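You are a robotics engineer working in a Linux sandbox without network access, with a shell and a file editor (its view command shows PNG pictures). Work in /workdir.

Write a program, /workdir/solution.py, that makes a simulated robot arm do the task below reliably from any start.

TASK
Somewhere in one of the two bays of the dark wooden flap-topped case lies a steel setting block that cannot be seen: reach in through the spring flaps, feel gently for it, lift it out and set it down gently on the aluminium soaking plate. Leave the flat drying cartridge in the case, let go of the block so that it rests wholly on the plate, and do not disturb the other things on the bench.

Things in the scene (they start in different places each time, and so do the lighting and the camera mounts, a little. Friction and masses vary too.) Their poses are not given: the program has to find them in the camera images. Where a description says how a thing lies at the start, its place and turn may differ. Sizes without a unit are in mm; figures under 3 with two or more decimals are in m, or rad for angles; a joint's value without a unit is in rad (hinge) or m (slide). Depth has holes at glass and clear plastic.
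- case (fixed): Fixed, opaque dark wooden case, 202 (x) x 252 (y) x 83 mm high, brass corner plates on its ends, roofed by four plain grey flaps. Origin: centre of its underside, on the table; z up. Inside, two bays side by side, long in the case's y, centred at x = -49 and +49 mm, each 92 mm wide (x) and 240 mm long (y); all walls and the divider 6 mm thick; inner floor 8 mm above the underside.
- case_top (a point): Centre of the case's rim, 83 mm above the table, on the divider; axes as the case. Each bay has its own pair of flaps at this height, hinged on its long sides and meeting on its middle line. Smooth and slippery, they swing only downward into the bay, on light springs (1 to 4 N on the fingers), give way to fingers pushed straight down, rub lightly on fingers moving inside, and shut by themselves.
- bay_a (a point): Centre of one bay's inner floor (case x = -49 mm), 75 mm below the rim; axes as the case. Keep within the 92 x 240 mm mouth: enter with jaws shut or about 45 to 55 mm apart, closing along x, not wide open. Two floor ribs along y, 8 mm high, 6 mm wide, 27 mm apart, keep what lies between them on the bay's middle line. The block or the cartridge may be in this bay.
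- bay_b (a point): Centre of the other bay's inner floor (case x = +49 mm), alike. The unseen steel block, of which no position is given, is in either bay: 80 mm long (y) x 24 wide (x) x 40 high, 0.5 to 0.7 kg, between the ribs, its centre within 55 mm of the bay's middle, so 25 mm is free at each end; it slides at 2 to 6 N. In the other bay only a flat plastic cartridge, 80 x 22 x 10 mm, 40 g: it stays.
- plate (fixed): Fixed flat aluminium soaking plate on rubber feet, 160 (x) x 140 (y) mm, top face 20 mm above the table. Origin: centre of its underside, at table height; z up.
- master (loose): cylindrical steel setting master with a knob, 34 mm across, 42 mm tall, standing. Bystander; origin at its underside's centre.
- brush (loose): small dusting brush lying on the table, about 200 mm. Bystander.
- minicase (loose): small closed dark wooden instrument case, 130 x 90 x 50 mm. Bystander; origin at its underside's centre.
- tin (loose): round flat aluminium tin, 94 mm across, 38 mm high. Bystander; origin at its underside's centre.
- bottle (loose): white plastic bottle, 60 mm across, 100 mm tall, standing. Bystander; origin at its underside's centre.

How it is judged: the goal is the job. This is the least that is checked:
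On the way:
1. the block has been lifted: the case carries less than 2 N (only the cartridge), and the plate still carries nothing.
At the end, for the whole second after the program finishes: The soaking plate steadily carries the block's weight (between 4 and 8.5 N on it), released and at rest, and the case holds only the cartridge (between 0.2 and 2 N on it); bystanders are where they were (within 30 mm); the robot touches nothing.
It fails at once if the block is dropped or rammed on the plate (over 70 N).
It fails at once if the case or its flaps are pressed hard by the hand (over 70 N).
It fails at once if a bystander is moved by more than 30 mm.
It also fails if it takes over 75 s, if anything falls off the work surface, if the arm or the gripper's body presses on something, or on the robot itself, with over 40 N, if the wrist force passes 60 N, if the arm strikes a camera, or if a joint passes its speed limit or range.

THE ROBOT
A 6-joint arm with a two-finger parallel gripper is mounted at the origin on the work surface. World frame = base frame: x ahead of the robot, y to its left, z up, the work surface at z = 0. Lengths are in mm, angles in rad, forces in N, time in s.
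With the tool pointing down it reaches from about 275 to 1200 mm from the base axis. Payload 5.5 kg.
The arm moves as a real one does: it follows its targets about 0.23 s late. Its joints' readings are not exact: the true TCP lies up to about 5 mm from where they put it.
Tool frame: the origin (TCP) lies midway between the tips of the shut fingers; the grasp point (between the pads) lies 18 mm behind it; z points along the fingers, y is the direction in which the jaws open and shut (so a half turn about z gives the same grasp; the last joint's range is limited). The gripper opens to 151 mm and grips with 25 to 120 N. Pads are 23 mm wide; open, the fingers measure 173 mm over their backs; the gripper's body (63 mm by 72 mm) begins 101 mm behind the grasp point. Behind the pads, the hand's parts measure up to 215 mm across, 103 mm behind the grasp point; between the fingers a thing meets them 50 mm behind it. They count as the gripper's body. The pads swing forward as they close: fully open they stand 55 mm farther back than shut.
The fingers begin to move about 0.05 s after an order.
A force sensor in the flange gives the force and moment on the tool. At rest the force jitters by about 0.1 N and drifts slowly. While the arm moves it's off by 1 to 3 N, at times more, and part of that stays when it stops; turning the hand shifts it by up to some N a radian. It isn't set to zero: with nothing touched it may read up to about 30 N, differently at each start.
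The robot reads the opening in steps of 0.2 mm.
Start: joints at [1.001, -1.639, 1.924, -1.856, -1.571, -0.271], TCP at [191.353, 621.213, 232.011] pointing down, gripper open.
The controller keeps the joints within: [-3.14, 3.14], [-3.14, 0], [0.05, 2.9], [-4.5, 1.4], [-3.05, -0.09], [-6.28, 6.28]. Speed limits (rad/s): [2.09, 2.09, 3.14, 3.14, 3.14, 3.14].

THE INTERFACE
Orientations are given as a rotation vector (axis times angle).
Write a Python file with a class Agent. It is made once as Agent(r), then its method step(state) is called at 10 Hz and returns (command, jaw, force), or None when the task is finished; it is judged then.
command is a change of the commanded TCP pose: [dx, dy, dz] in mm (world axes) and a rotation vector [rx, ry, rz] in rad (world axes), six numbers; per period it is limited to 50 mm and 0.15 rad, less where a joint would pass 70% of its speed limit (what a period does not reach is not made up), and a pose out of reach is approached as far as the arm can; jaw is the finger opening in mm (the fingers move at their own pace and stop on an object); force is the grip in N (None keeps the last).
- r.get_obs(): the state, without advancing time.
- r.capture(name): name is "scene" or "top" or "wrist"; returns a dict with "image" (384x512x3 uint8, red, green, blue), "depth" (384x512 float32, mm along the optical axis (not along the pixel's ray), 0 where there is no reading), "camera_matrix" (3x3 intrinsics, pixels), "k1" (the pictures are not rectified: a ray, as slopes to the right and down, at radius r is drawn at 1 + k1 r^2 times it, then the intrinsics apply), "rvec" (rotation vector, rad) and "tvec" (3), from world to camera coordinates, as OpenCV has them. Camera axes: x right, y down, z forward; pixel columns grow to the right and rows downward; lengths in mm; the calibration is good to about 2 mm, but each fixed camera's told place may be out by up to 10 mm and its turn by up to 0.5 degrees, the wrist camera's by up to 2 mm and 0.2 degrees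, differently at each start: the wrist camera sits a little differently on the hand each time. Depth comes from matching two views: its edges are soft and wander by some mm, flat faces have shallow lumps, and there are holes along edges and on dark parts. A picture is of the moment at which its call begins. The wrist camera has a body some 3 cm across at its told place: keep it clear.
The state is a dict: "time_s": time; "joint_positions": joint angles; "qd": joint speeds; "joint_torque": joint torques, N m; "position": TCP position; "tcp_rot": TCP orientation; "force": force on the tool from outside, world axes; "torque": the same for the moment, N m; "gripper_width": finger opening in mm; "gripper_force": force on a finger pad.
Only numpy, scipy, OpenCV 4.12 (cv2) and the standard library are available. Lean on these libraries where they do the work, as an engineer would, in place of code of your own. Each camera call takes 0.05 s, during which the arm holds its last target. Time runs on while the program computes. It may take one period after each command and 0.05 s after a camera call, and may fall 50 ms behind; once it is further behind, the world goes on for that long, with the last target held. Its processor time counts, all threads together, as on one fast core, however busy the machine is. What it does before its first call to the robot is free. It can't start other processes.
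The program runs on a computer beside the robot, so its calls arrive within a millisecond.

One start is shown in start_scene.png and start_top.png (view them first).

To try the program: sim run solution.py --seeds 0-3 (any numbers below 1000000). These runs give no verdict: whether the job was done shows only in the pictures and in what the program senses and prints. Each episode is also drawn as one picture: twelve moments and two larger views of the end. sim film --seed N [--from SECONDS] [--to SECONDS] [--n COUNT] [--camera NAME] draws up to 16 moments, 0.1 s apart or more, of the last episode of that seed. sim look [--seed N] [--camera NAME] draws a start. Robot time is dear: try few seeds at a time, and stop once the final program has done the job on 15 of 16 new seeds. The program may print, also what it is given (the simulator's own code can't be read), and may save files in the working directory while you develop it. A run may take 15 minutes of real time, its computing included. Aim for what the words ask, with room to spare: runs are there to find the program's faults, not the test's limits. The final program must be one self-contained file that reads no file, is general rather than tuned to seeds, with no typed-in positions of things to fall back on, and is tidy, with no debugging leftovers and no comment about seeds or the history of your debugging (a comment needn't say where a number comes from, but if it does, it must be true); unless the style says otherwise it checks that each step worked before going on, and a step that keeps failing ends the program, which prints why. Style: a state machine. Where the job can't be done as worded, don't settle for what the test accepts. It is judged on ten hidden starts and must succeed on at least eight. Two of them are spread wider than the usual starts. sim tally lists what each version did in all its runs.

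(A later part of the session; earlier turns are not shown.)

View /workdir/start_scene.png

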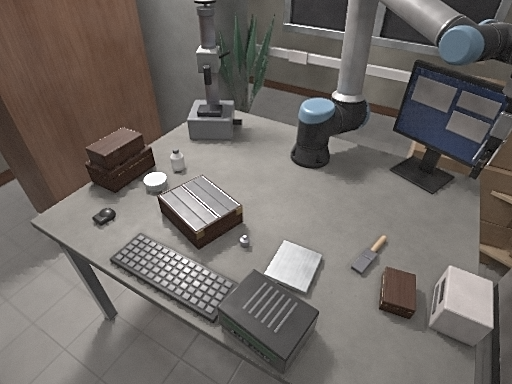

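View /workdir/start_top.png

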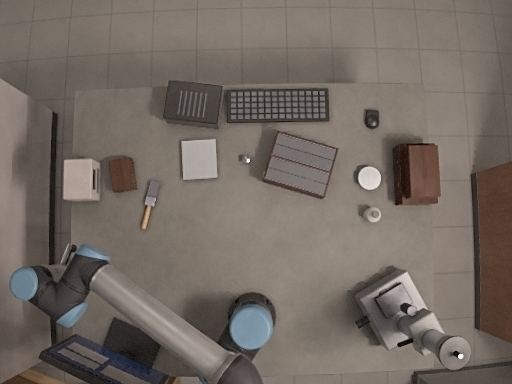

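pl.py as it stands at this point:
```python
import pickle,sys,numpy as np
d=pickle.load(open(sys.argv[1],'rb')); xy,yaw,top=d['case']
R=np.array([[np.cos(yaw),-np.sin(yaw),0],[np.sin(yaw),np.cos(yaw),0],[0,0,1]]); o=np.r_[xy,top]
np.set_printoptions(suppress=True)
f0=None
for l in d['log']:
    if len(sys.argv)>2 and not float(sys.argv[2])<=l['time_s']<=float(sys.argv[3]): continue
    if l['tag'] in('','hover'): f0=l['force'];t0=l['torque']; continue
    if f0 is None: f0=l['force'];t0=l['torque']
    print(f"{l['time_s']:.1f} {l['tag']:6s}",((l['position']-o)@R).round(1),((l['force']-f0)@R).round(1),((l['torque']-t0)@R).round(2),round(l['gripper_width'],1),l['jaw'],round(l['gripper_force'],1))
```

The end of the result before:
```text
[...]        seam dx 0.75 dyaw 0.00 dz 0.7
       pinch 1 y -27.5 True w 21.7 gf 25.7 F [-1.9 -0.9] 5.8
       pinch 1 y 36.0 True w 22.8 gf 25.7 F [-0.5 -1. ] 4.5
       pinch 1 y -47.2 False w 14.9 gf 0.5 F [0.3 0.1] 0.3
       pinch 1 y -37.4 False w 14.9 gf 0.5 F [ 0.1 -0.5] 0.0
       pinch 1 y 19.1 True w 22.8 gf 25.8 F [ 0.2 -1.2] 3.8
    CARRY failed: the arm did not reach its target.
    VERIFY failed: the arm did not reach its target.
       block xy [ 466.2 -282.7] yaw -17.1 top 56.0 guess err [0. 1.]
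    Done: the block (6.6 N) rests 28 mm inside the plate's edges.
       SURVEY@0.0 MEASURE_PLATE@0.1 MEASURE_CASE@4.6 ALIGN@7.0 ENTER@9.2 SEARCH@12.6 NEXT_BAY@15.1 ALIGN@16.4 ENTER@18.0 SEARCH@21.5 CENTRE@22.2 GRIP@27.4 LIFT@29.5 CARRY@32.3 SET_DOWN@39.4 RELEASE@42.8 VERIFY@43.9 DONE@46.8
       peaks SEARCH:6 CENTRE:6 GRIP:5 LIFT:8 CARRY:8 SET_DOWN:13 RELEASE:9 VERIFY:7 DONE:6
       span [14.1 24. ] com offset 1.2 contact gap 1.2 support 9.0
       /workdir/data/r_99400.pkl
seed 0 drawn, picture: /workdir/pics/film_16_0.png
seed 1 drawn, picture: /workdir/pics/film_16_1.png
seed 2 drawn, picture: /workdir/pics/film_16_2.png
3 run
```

View /workdir/pics/film_16_2.png

```bash
cd /workdir; cat > pl.py <<'E'
import pickle,sys,numpy as np
d=pickle.load(open(sys.argv[1],'rb'))
np.set_printoptions(suppress=True)
for l in d['log']:
    if not float(sys.argv[2])<=l['time_s']<=float(sys.argv[3]): continue
    xy,yaw,top=l['bay'] or (np.zeros(2),0,0)
    R=np.array([[np.cos(yaw),-np.sin(yaw),0],[np.sin(yaw),np.cos(yaw),0],[0,0,1]]); o=np.r_[xy,top]
    print(f"{l['time_s']:.1f} {l['tag']:8s}",((l['position']-o)@R).round(1),((l['cmd']-o)@R).round(1),(l['load']@R).round(1),round(l['gripper_width'],1),l['jaw'],round(l['gripper_force'],1))
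E
python3 pl.py data/r_99400.pkl 19.5 24; echo; python3 pl.py data/r_99400.pkl 28.5 31;echo;  python3 pl.py data/r_99400.pkl 39 44
```

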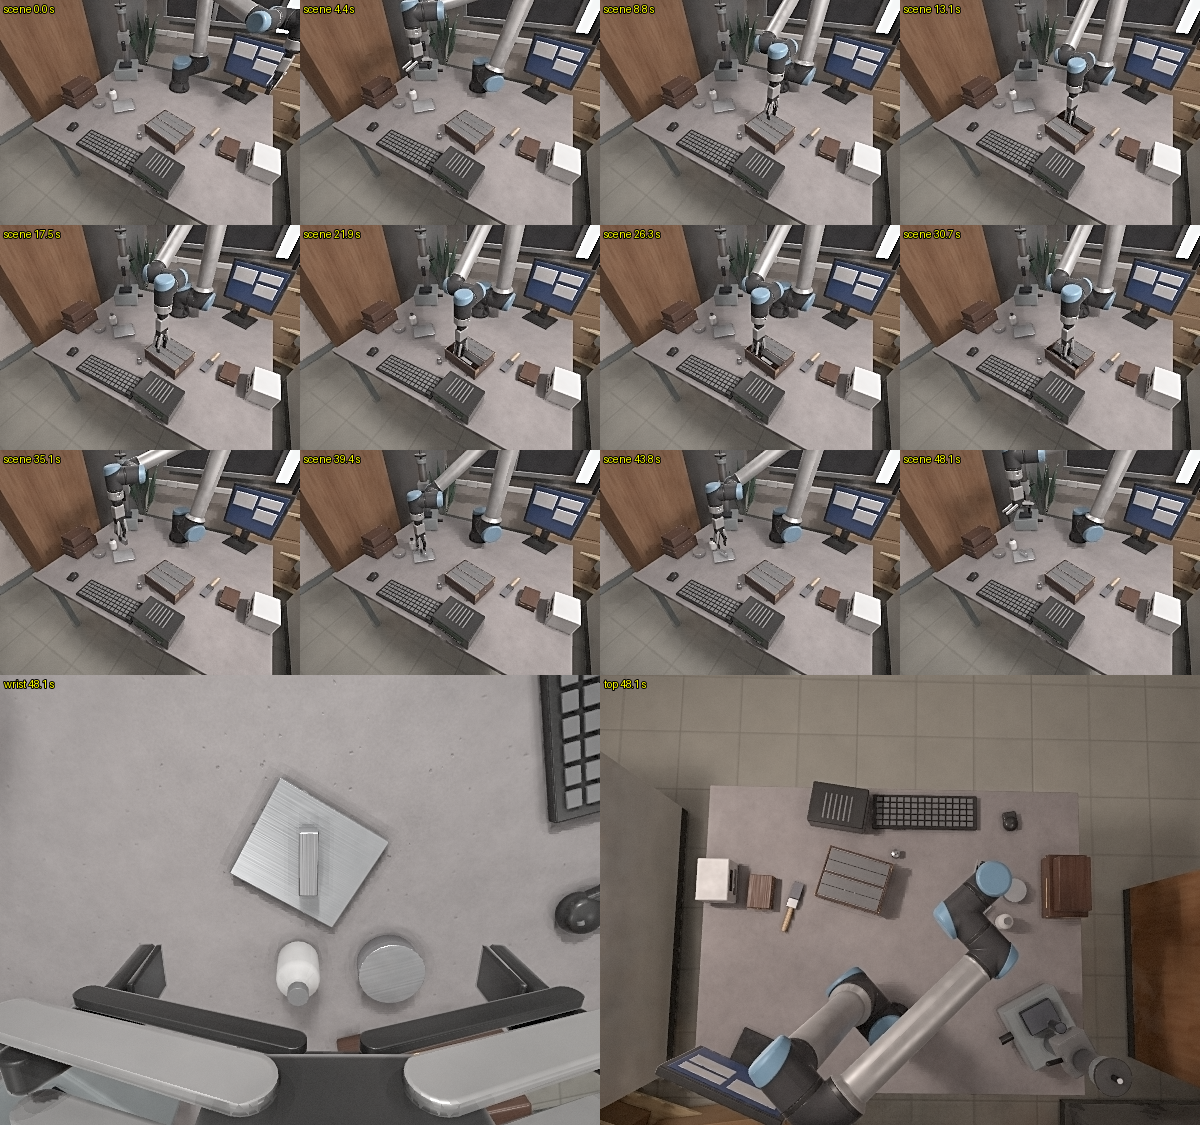

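```text
19.6 ENTER    [  0.3 -27.4 -19.4] [ -0.  -27.5 -28.8] [-0.2 -0.3  2.1] 46.0 46.0 1.2
19.7 ENTER    [  0.2 -27.4 -22.7] [ -0.  -27.5 -30.6] [ 0.3 -0.5  1.8] 46.0 46.0 1.1
19.8 ENTER    [  0.2 -27.5 -25.6] [ -0.  -27.5 -32.3] [ 0.2 -0.4  1.8] 46.0 46.0 1.0
19.9 ENTER    [  0.2 -27.5 -27.9] [ -0.  -27.5 -34.1] [-0.5 -0.1  1.7] 46.0 46.0 1.0
20.0 ENTER    [  0.2 -27.5 -29.9] [ -0.  -27.5 -35.9] [ 0.2 -0.2  1.3] 46.0 46.0 0.9
20.1 ENTER    [  0.1 -27.5 -31.8] [ -0.  -27.5 -37.7] [ 0.1 -0.3  1.3] 46.0 46.0 0.9
20.2 ENTER    [  0.1 -27.5 -33.6] [ -0.  -27.5 -39.4] [-0.2  0.1  1.3] 46.0 46.0 0.9
20.3 ENTER    [  0.1 -27.5 -35.4] [ -0.  -27.5 -41.2] [ 0.2 -0.2  0.7] 46.0 46.0 0.8
20.4 ENTER    [  0.1 -27.5 -37.2] [ -0.  -27.5 -43. ] [ 0.2 -0.3  1. ] 46.0 46.0 0.8
20.5 ENTER    [  0.1 -27.5 -39. ] [ -0.  -27.5 -43. ] [0.3 0.3 1.2] 46.0 38.0 0.8
20.6 ENTER    [  0.1 -27.5 -40.7] [ -0.  -27.5 -43. ] [ 0.3 -0.1  0.5] 39.7 38.0 0.8
20.7 ENTER    [  0.1 -27.5 -41.9] [ -0.  -27.5 -44.8] [0.4 0.2 0.8] 38.0 38.0 0.6
20.8 ENTER    [  0.1 -27.5 -42.5] [ -0.  -27.5 -46.6] [ 0.2 -0.1  0.8] 38.0 38.0 0.6
20.9 ENTER    [  0.1 -27.5 -43.4] [ -0.  -27.5 -48.4] [ 0.1 -0.3  1.1] 38.0 38.0 0.6
21.0 ENTER    [  0.1 -27.5 -44.7] [ -0.  -27.5 -50.2] [ 0.6 -0.2  1. ] 38.0 38.0 0.6
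21.1 ENTER    [  0.1 -27.5 -46.3] [ -0.  -27.5 -52. ] [0.4 0.4 1. ] 38.0 38.0 0.6
21.2 ENTER    [  0.1 -27.5 -48. ] [ -0.  -27.5 -52. ] [-0.3 -0.2  0.8] 38.0 38.0 0.6
21.3 ENTER    [  0.1 -27.5 -49.8] [ -0.  -27.5 -52. ] [-0.1  0.2  0.3] 38.0 38.0 0.6
21.4 ENTER    [  0.  -27.5 -51. ] [ -0.  -27.5 -52. ] [0.3 0.  0.2] 38.0 38.0 0.6
21.5 SEARCH   [ -0.  -27.5 -51.6] [ -0.  -27.5 -52. ] [ 0.2 -0.2  0.6] 38.0 38.0 0.6
21.6 SEARCH   [  0.  -27.5 -51.8] [ -0.  -27.5 -52. ] [ 0.1 -0.3  0.5] 38.0 38.0 0.6
21.7 SEARCH   [ -0.  -27.5 -51.9] [ -0.  -27.5 -52. ] [ 0.2 -0.2  0.8] 38.0 30.0 0.6
21.8 SEARCH   [  0.  -27.5 -51.9] [ -0.  -27.5 -52. ] [ 0.2 -0.2  0.6] 31.7 26.0 0.7
21.9 SEARCH   [  0.1 -27.5 -51.9] [ -0.  -27.5 -52. ] [ 0.4 -0.4  0.8] 26.2 22.0 0.5
22.0 SEARCH   [  0.1 -27.5 -51.9] [ -0.  -27.5 -52. ] [-1.3 -1.1  5.7] 22.6 15.0 14.7
22.1 SEARCH   [  0.2 -27.5 -51.7] [ -0.  -27.5 -52. ] [-1.9 -0.8  5.9] 21.7 15.0 25.7
22.2 CENTRE   [  0.2 -27.5 -51.8] [ -0.  -27.5 -52. ] [-1.9 -0.9  5.8] 21.7 38.0 25.7
22.3 CENTRE   [  0.  -27.5 -51.9] [ -0.  -27.5 -52. ] [ 0.1 -0.3  0.1] 28.0 38.0 0.4
22.4 CENTRE   [ -0.  -27.5 -52. ] [ -0. -23. -52.] [ 0.8 -0.1  0. ] 37.9 38.0 0.7
22.5 CENTRE   [ -0.1 -27.4 -52. ] [ -0.  -13.9 -52. ] [ 0.5 -0.9 -0.1] 38.0 38.0 0.6
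22.6 CENTRE   [  0.1 -25.8 -52. ] [  0.   -4.8 -52. ] [ 0.9 -1.9  0. ] 38.0 38.0 0.6
22.7 CENTRE   [  0.1 -21.3 -52. ] [ -0.    4.3 -52. ] [ 0.2 -0.9  0.2] 38.0 38.0 0.6
22.8 CENTRE   [  0.1 -14.4 -52. ] [ -0.   13.3 -52. ] [-0.8 -1.5  0.8] 38.0 38.0 0.6
22.9 CENTRE   [  0.2  -6.2 -51.9] [  0.   22.4 -52. ] [-0.1 -1.4  0.1] 38.0 38.0 0.6
23.0 CENTRE   [  0.1   2.5 -52. ] [  0.   31.5 -52. ] [-0.2 -1.1 -0.4] 38.0 38.0 0.6
23.1 CENTRE   [  0.1  11.4 -52. ] [  0.  36. -52.] [ 0.2 -0.6 -0.8] 38.0 38.0 0.6
23.2 CENTRE   [  0.1  20.3 -52. ] [  0.  36. -52.] [ 1.1 -0.5  0.3] 38.0 38.0 0.6
23.3 CENTRE   [  0.1  27.8 -51.9] [  0.  36. -52.] [-0.3 -0.3  0.3] 38.0 38.0 0.6
23.4 CENTRE   [  0.1  32.3 -52. ] [  0.  36. -52.] [0.3 0.1 0.1] 38.0 38.0 0.6
23.5 CENTRE   [  0.   34.4 -52. ] [  0.  36. -52.] [ 0.3 -0.7  0. ] 38.0 38.0 0.6
23.6 CENTRE   [  0.   35.4 -52. ] [  0.  36. -52.] [ 0.5 -1.1  0.2] 38.0 30.0 0.6
23.7 CENTRE   [  0.   35.8 -52. ] [  0.  36. -52.] [ 0.3 -0.3  0.5] 31.7 26.0 0.7
23.8 CENTRE   [  0.   35.9 -52. ] [  0.  36. -52.] [ 0.2 -0.6  0.5] 26.2 22.0 0.5
23.9 CENTRE   [  0.2  36.  -51.7] [  0.  36. -52.] [ 1.1 -0.2  4.2] 22.8 15.0 24.1
24.0 CENTRE   [  0.2  36.  -51.7] [  0.  36. -52.] [-0.7 -1.2  4.3] 22.8 15.0 25.7

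28.6 GRIP     [  0.   17.5 -52. ] [ -0.   19.1 -52. ] [ 0.5 -0.6 -0.1] 38.0 38.0 0.6
28.7 GRIP     [  0.   18.4 -52. ] [ -0.   19.1 -52. ] [ 0.8 -0.8 -0.2] 38.0 30.0 0.6
28.8 GRIP     [  0.   18.8 -52. ] [ -0.   19.1 -52. ] [ 0.6 -0.4  0.4] 31.7 26.0 0.7
28.9 GRIP     [  0.1  19.  -51.9] [ -0.   19.1 -52. ] [ 0.2 -0.4  0.5] 26.2 22.0 0.5
29.0 GRIP     [  0.3  19.1 -51.7] [ -0.   19.1 -52. ] [-0.4 -0.5  5.1] 22.8 15.0 24.2
29.1 GRIP     [  0.3  19.1 -51.7] [ -0.   19.1 -52. ] [ 0.3 -1.4  4. ] 22.8 15.0 25.8
29.2 GRIP     [  0.4  19.1 -51.7] [ -0.   19.1 -51.5] [ 0.2 -1.2  3.8] 22.8 15.0 25.8
29.3 GRIP     [  0.5  19.2 -51.5] [ -0.   19.1 -51.5] [ 0.5 -0.9  5.2] 21.5 15.0 47.5
29.4 GRIP     [  0.5  19.2 -51.4] [ -0.   19.1 -51.5] [ 2.2 -0.5  0.6] 21.5 15.0 47.1
29.5 LIFT     [  0.3  19.1 -51.4] [ -0.   19.1 -49.5] [ 1.8 -0.4  0.1] 21.5 15.0 46.9
29.6 LIFT     [  0.3  19.1 -51.4] [ -0.   19.1 -47.5] [ 1.4 -0.1 -1.7] 21.5 15.0 46.7
29.7 LIFT     [ -0.4  19.  -51.2] [ -0.   19.1 -45.5] [-0.1 -0.2 -7. ] 21.5 15.0 46.9
29.8 LIFT     [ -0.6  18.9 -50. ] [ -0.   19.1 -43.5] [-0.  -0.3 -7. ] 21.5 15.0 47.0
29.9 LIFT     [ -0.6  18.9 -48.3] [ -0.   19.1 -41.5] [ 0.1 -0.7 -7.2] 21.5 15.0 47.1
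30.0 LIFT     [ -0.6  18.9 -46.4] [ -0.   19.1 -36.5] [ 0.4 -0.8 -7.1] 21.5 15.0 47.1
30.1 LIFT     [ -0.6  18.9 -44.4] [ -0.   19.1 -31.5] [ 0.2 -0.6 -7.5] 21.5 15.0 47.1
30.2 LIFT     [ -0.7  18.9 -41.5] [ -0.   19.1 -26.5] [-0.4  0.3 -6.7] 21.5 15.0 46.7
30.3 LIFT     [ -0.5  18.9 -37.4] [ -0.   19.1 -21.5] [ 0.4 -0.  -6.3] 21.5 15.0 46.7
30.4 LIFT     [ -0.5  18.9 -32.8] [ -0.   19.1 -16.5] [ 0.4 -0.6 -6.9] 21.5 15.0 46.7
30.5 LIFT     [ -0.5  19.  -28. ] [ -0.   19.1 -11.5] [-0.1 -0.8 -5.4] 21.5 15.0 46.7
30.6 LIFT     [ -0.5  18.9 -23. ] [-0.  19.1 -6.5] [ 1.1 -0.1 -6.2] 21.5 15.0 46.6
30.7 LIFT     [ -0.5  18.9 -18.1] [-0.  19.1 -1.5] [-0.5 -0.4 -6.3] 21.5 15.0 45.6
30.8 LIFT     [ -0.5  18.9 -13.1] [-0.  19.1  3.5] [ 0.  -0.5 -6.8] 21.5 15.0 45.6
30.9 LIFT     [-0.5 19.  -8.1] [-0.  19.1  8.5] [ 0.5 -0.4 -7. ] 21.5 15.0 45.6
31.0 LIFT     [-0.5 18.9 -3.1] [-0.  19.1 13.5] [ 0.  -1.  -5.7] 21.5 15.0 45.7

39.1 CARRY    [ -15.3 -442.5  -29.8] [ -15.2 -442.6  -33.6] [ 0.2 -0.1 -6.5] 21.5 15.0 45.6
39.2 CARRY    [ -15.4 -442.5  -31.9] [ -15.2 -442.6  -33.6] [-0.   0.2 -6.1] 21.5 15.0 45.6
39.3 CARRY    [ -15.4 -442.5  -32.9] [ -15.2 -442.6  -33.6] [ 0.  -0.4 -6.4] 21.5 15.0 45.6
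39.4 SET_DOWN [ -15.3 -442.6  -33.2] [ -15.2 -442.6  -33.6] [ 0.3 -0.5 -5.7] 21.5 15.0 45.6
39.5 SET_DOWN [ -15.3 -442.6  -33.4] [ -15.2 -442.6  -33.6] [ 0.2 -0.5 -6. ] 21.5 15.0 45.6
39.6 SET_DOWN [ -15.3 -442.6  -33.5] [ -15.2 -442.6  -33.6] [ 0.2 -0.6 -5.9] 21.5 15.0 45.6
39.7 SET_DOWN [ -15.3 -442.6  -33.5] [ -15.2 -442.6  -34. ] [-0.   0.1 -0.1] 21.5 15.0 45.6
39.8 SET_DOWN [ -15.3 -442.6  -33.5] [ -15.2 -442.6  -34.3] [ 0.1  0.1 -0. ] 21.5 15.0 45.6
39.9 SET_DOWN [ -15.3 -442.6  -33.7] [ -15.2 -442.6  -34.7] [ 0.1  0.4 -0.1] 21.5 15.0 45.6
40.0 SET_DOWN [ -15.3 -442.6  -33.9] [ -15.2 -442.6  -35. ] [ 0.2  0.1 -0.1] 21.5 15.0 45.6
40.1 SET_DOWN [ -15.3 -442.6  -34.2] [ -15.2 -442.6  -35.4] [-0.3  0.1  0.1] 21.5 15.0 45.6
40.2 SET_DOWN [ -15.3 -442.6  -34.5] [ -15.2 -442.6  -35.7] [-0.  -0.5 -0. ] 21.5 15.0 45.6
40.3 SET_DOWN [ -15.3 -442.6  -34.9] [ -15.2 -442.6  -36.1] [ 0.3  0.2 -0.2] 21.5 15.0 45.6
40.4 SET_DOWN [ -15.3 -442.5  -35.2] [ -15.2 -442.6  -36.4] [0.1 0.4 0. ] 21.5 15.0 45.6
40.5 SET_DOWN [ -15.3 -442.6  -35.6] [ -15.2 -442.6  -36.8] [-0.5 -0.   0.2] 21.5 15.0 45.6
40.6 SET_DOWN [ -15.3 -442.6  -35.9] [ -15.2 -442.6  -37.1] [ 0.  -0.1 -0.1] 21.5 15.0 45.6
40.7 SET_DOWN [ -15.3 -442.6  -36.3] [ -15.2 -442.6  -37.5] [0.  0.5 0.1] 21.5 15.0 45.6
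40.8 SET_DOWN [ -15.3 -442.6  -36.6] [ -15.2 -442.6  -37.8] [0.3 0.6 0.1] 21.5 15.0 45.6
40.9 SET_DOWN [ -15.3 -442.6  -37. ] [ -15.2 -442.6  -38.2] [ 0.1  0.4 -0.1] 21.5 15.0 45.6
41.0 SET_DOWN [ -15.3 -442.6  -37.3] [ -15.2 -442.6  -38.5] [0.1 0.6 0.1] 21.5 15.0 45.6
41.1 SET_DOWN [ -15.3 -442.6  -37.7] [ -15.2 -442.6  -38.9] [ 0.2  0.4 -0.1] 21.5 15.0 45.6
41.2 SET_DOWN [ -15.3 -442.6  -38. ] [ -15.2 -442.6  -39.2] [-0.1  0.4 -0.1] 21.5 15.0 45.6
41.3 SET_DOWN [ -15.3 -442.6  -38.4] [ -15.2 -442.6  -39.6] [0.2 0.3 0.1] 21.5 15.0 45.6
41.4 SET_DOWN [ -15.3 -442.5  -38.7] [ -15.2 -442.6  -39.9] [-0.1  0.5  0.1] 21.5 15.0 45.6
41.5 SET_DOWN [ -15.3 -442.6  -39. ] [ -15.2 -442.6  -40.3] [ 0.3  0.4 -0.2] 21.5 15.0 45.6
41.6 SET_DOWN [ -15.2 -442.6  -39.3] [ -15.2 -442.6  -40.6] [-0.4  0.4  3.1] 21.5 15.0 46.1
41.7 SET_DOWN [ -15.  -442.8  -39.4] [ -15.2 -442.6  -40.1] [-1.5  1.4  8.5] 21.5 15.0 46.7
41.8 SET_DOWN [ -14.8 -442.9  -39.5] [ -15.2 -442.6  -40.1] [-2.3  1.6 12.2] 21.5 15.0 47.2
41.9 SET_DOWN [ -14.7 -443.   -39.4] [ -15.2 -442.6  -40.1] [-1.9  0.9 10.7] 21.5 15.0 47.2
42.0 SET_DOWN [ -14.7 -442.9  -39.4] [ -15.2 -442.6  -40.1] [-1.1  0.7  8.6] 21.5 15.0 46.8
42.1 SET_DOWN [ -14.7 -442.9  -39.5] [ -15.2 -442.6  -40.1] [-0.1  0.3  7.8] 21.5 15.0 46.7
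42.2 SET_DOWN [ -14.7 -442.9  -39.4] [ -15.2 -442.6  -40.2] [-0.1  0.5  7.6] 21.5 15.0 46.6
42.3 SET_DOWN [ -14.7 -442.9  -39.4] [ -15.2 -442.6  -40.2] [-0.5  0.6  7.6] 21.5 15.0 46.6
42.4 SET_DOWN [ -14.7 -442.9  -39.5] [ -15.2 -442.6  -40.2] [-0.1  0.6  8.4] 21.5 15.0 46.6
42.5 SET_DOWN [ -14.7 -442.9  -39.4] [ -15.2 -442.6  -40.2] [-0.8  0.7  9.1] 21.5 15.0 46.7
42.6 SET_DOWN [ -14.7 -442.9  -39.5] [ -15.2 -442.6  -40.2] [-0.4  0.7  9.2] 21.5 15.0 46.7
42.7 SET_DOWN [ -14.7 -443.   -39.5] [ -15.2 -442.6  -40.2] [-0.9  0.8  9. ] 21.5 15.0 46.7
42.8 RELEASE  [ -14.7 -442.9  -39.5] [ -15.2 -442.6  -40.2] [-0.7  0.7  9. ] 21.5 28.0 46.7
42.9 RELEASE  [ -14.9 -442.9  -39.6] [ -15.2 -442.6  -40.2] [-0.   0.2  6.1] 27.1 46.0 0.0
43.0 RELEASE  [ -14.8 -442.9  -39.6] [ -15.2 -442.6  -40.2] [-0.2  0.2  6.1] 34.4 46.0 0.0
43.1 RELEASE  [ -14.8 -442.9  -39.6] [ -15.2 -442.6  -34.3] [-0.1  0.2  6.3] 45.9 46.0 0.0
43.2 RELEASE  [ -14.9 -442.9  -39.5] [ -15.2 -442.6  -22.5] [0.1 0.  5.9] 46.0 46.0 0.0
43.3 RELEASE  [ -15.  -442.8  -37.6] [ -15.2 -442.6  -10.7] [-0.   0.   5.4] 46.0 46.0 0.0
43.4 RELEASE  [ -15.  -442.8  -31.7] [ -15.2 -442.6    1.1] [0.4 0.6 4.5] 46.0 46.0 0.0
43.5 RELEASE  [ -14.9 -442.9  -22.6] [ -15.2 -442.6   12.9] [0.4 0.5 4.8] 46.0 46.0 0.0
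43.6 RELEASE  [ -14.7 -443.   -12. ] [ -15.2 -442.6   24.7] [ 0.7 -0.1  5.7] 46.0 46.0 0.0
43.7 RELEASE  [ -14.6 -443.    -0.6] [ -15.2 -442.6   36.5] [-0.8  1.2  6.2] 46.0 46.0 0.0
43.8 RELEASE  [ -14.6 -443.    11. ] [ -15.2 -442.6   42.4] [0.5 0.8 5.7] 46.0 46.0 0.0
43.9 VERIFY   [ -14.6 -443.1   22.6] [ -15.2 -441.2   49.6] [ 0.2 -0.   6.2] 46.0 151.0 0.0
44.0 VERIFY   [ -14.5 -443.    32.6] [ -15.1 -438.2   64.1] [0.4 0.2 6. ] 52.4 151.0 0.0
```

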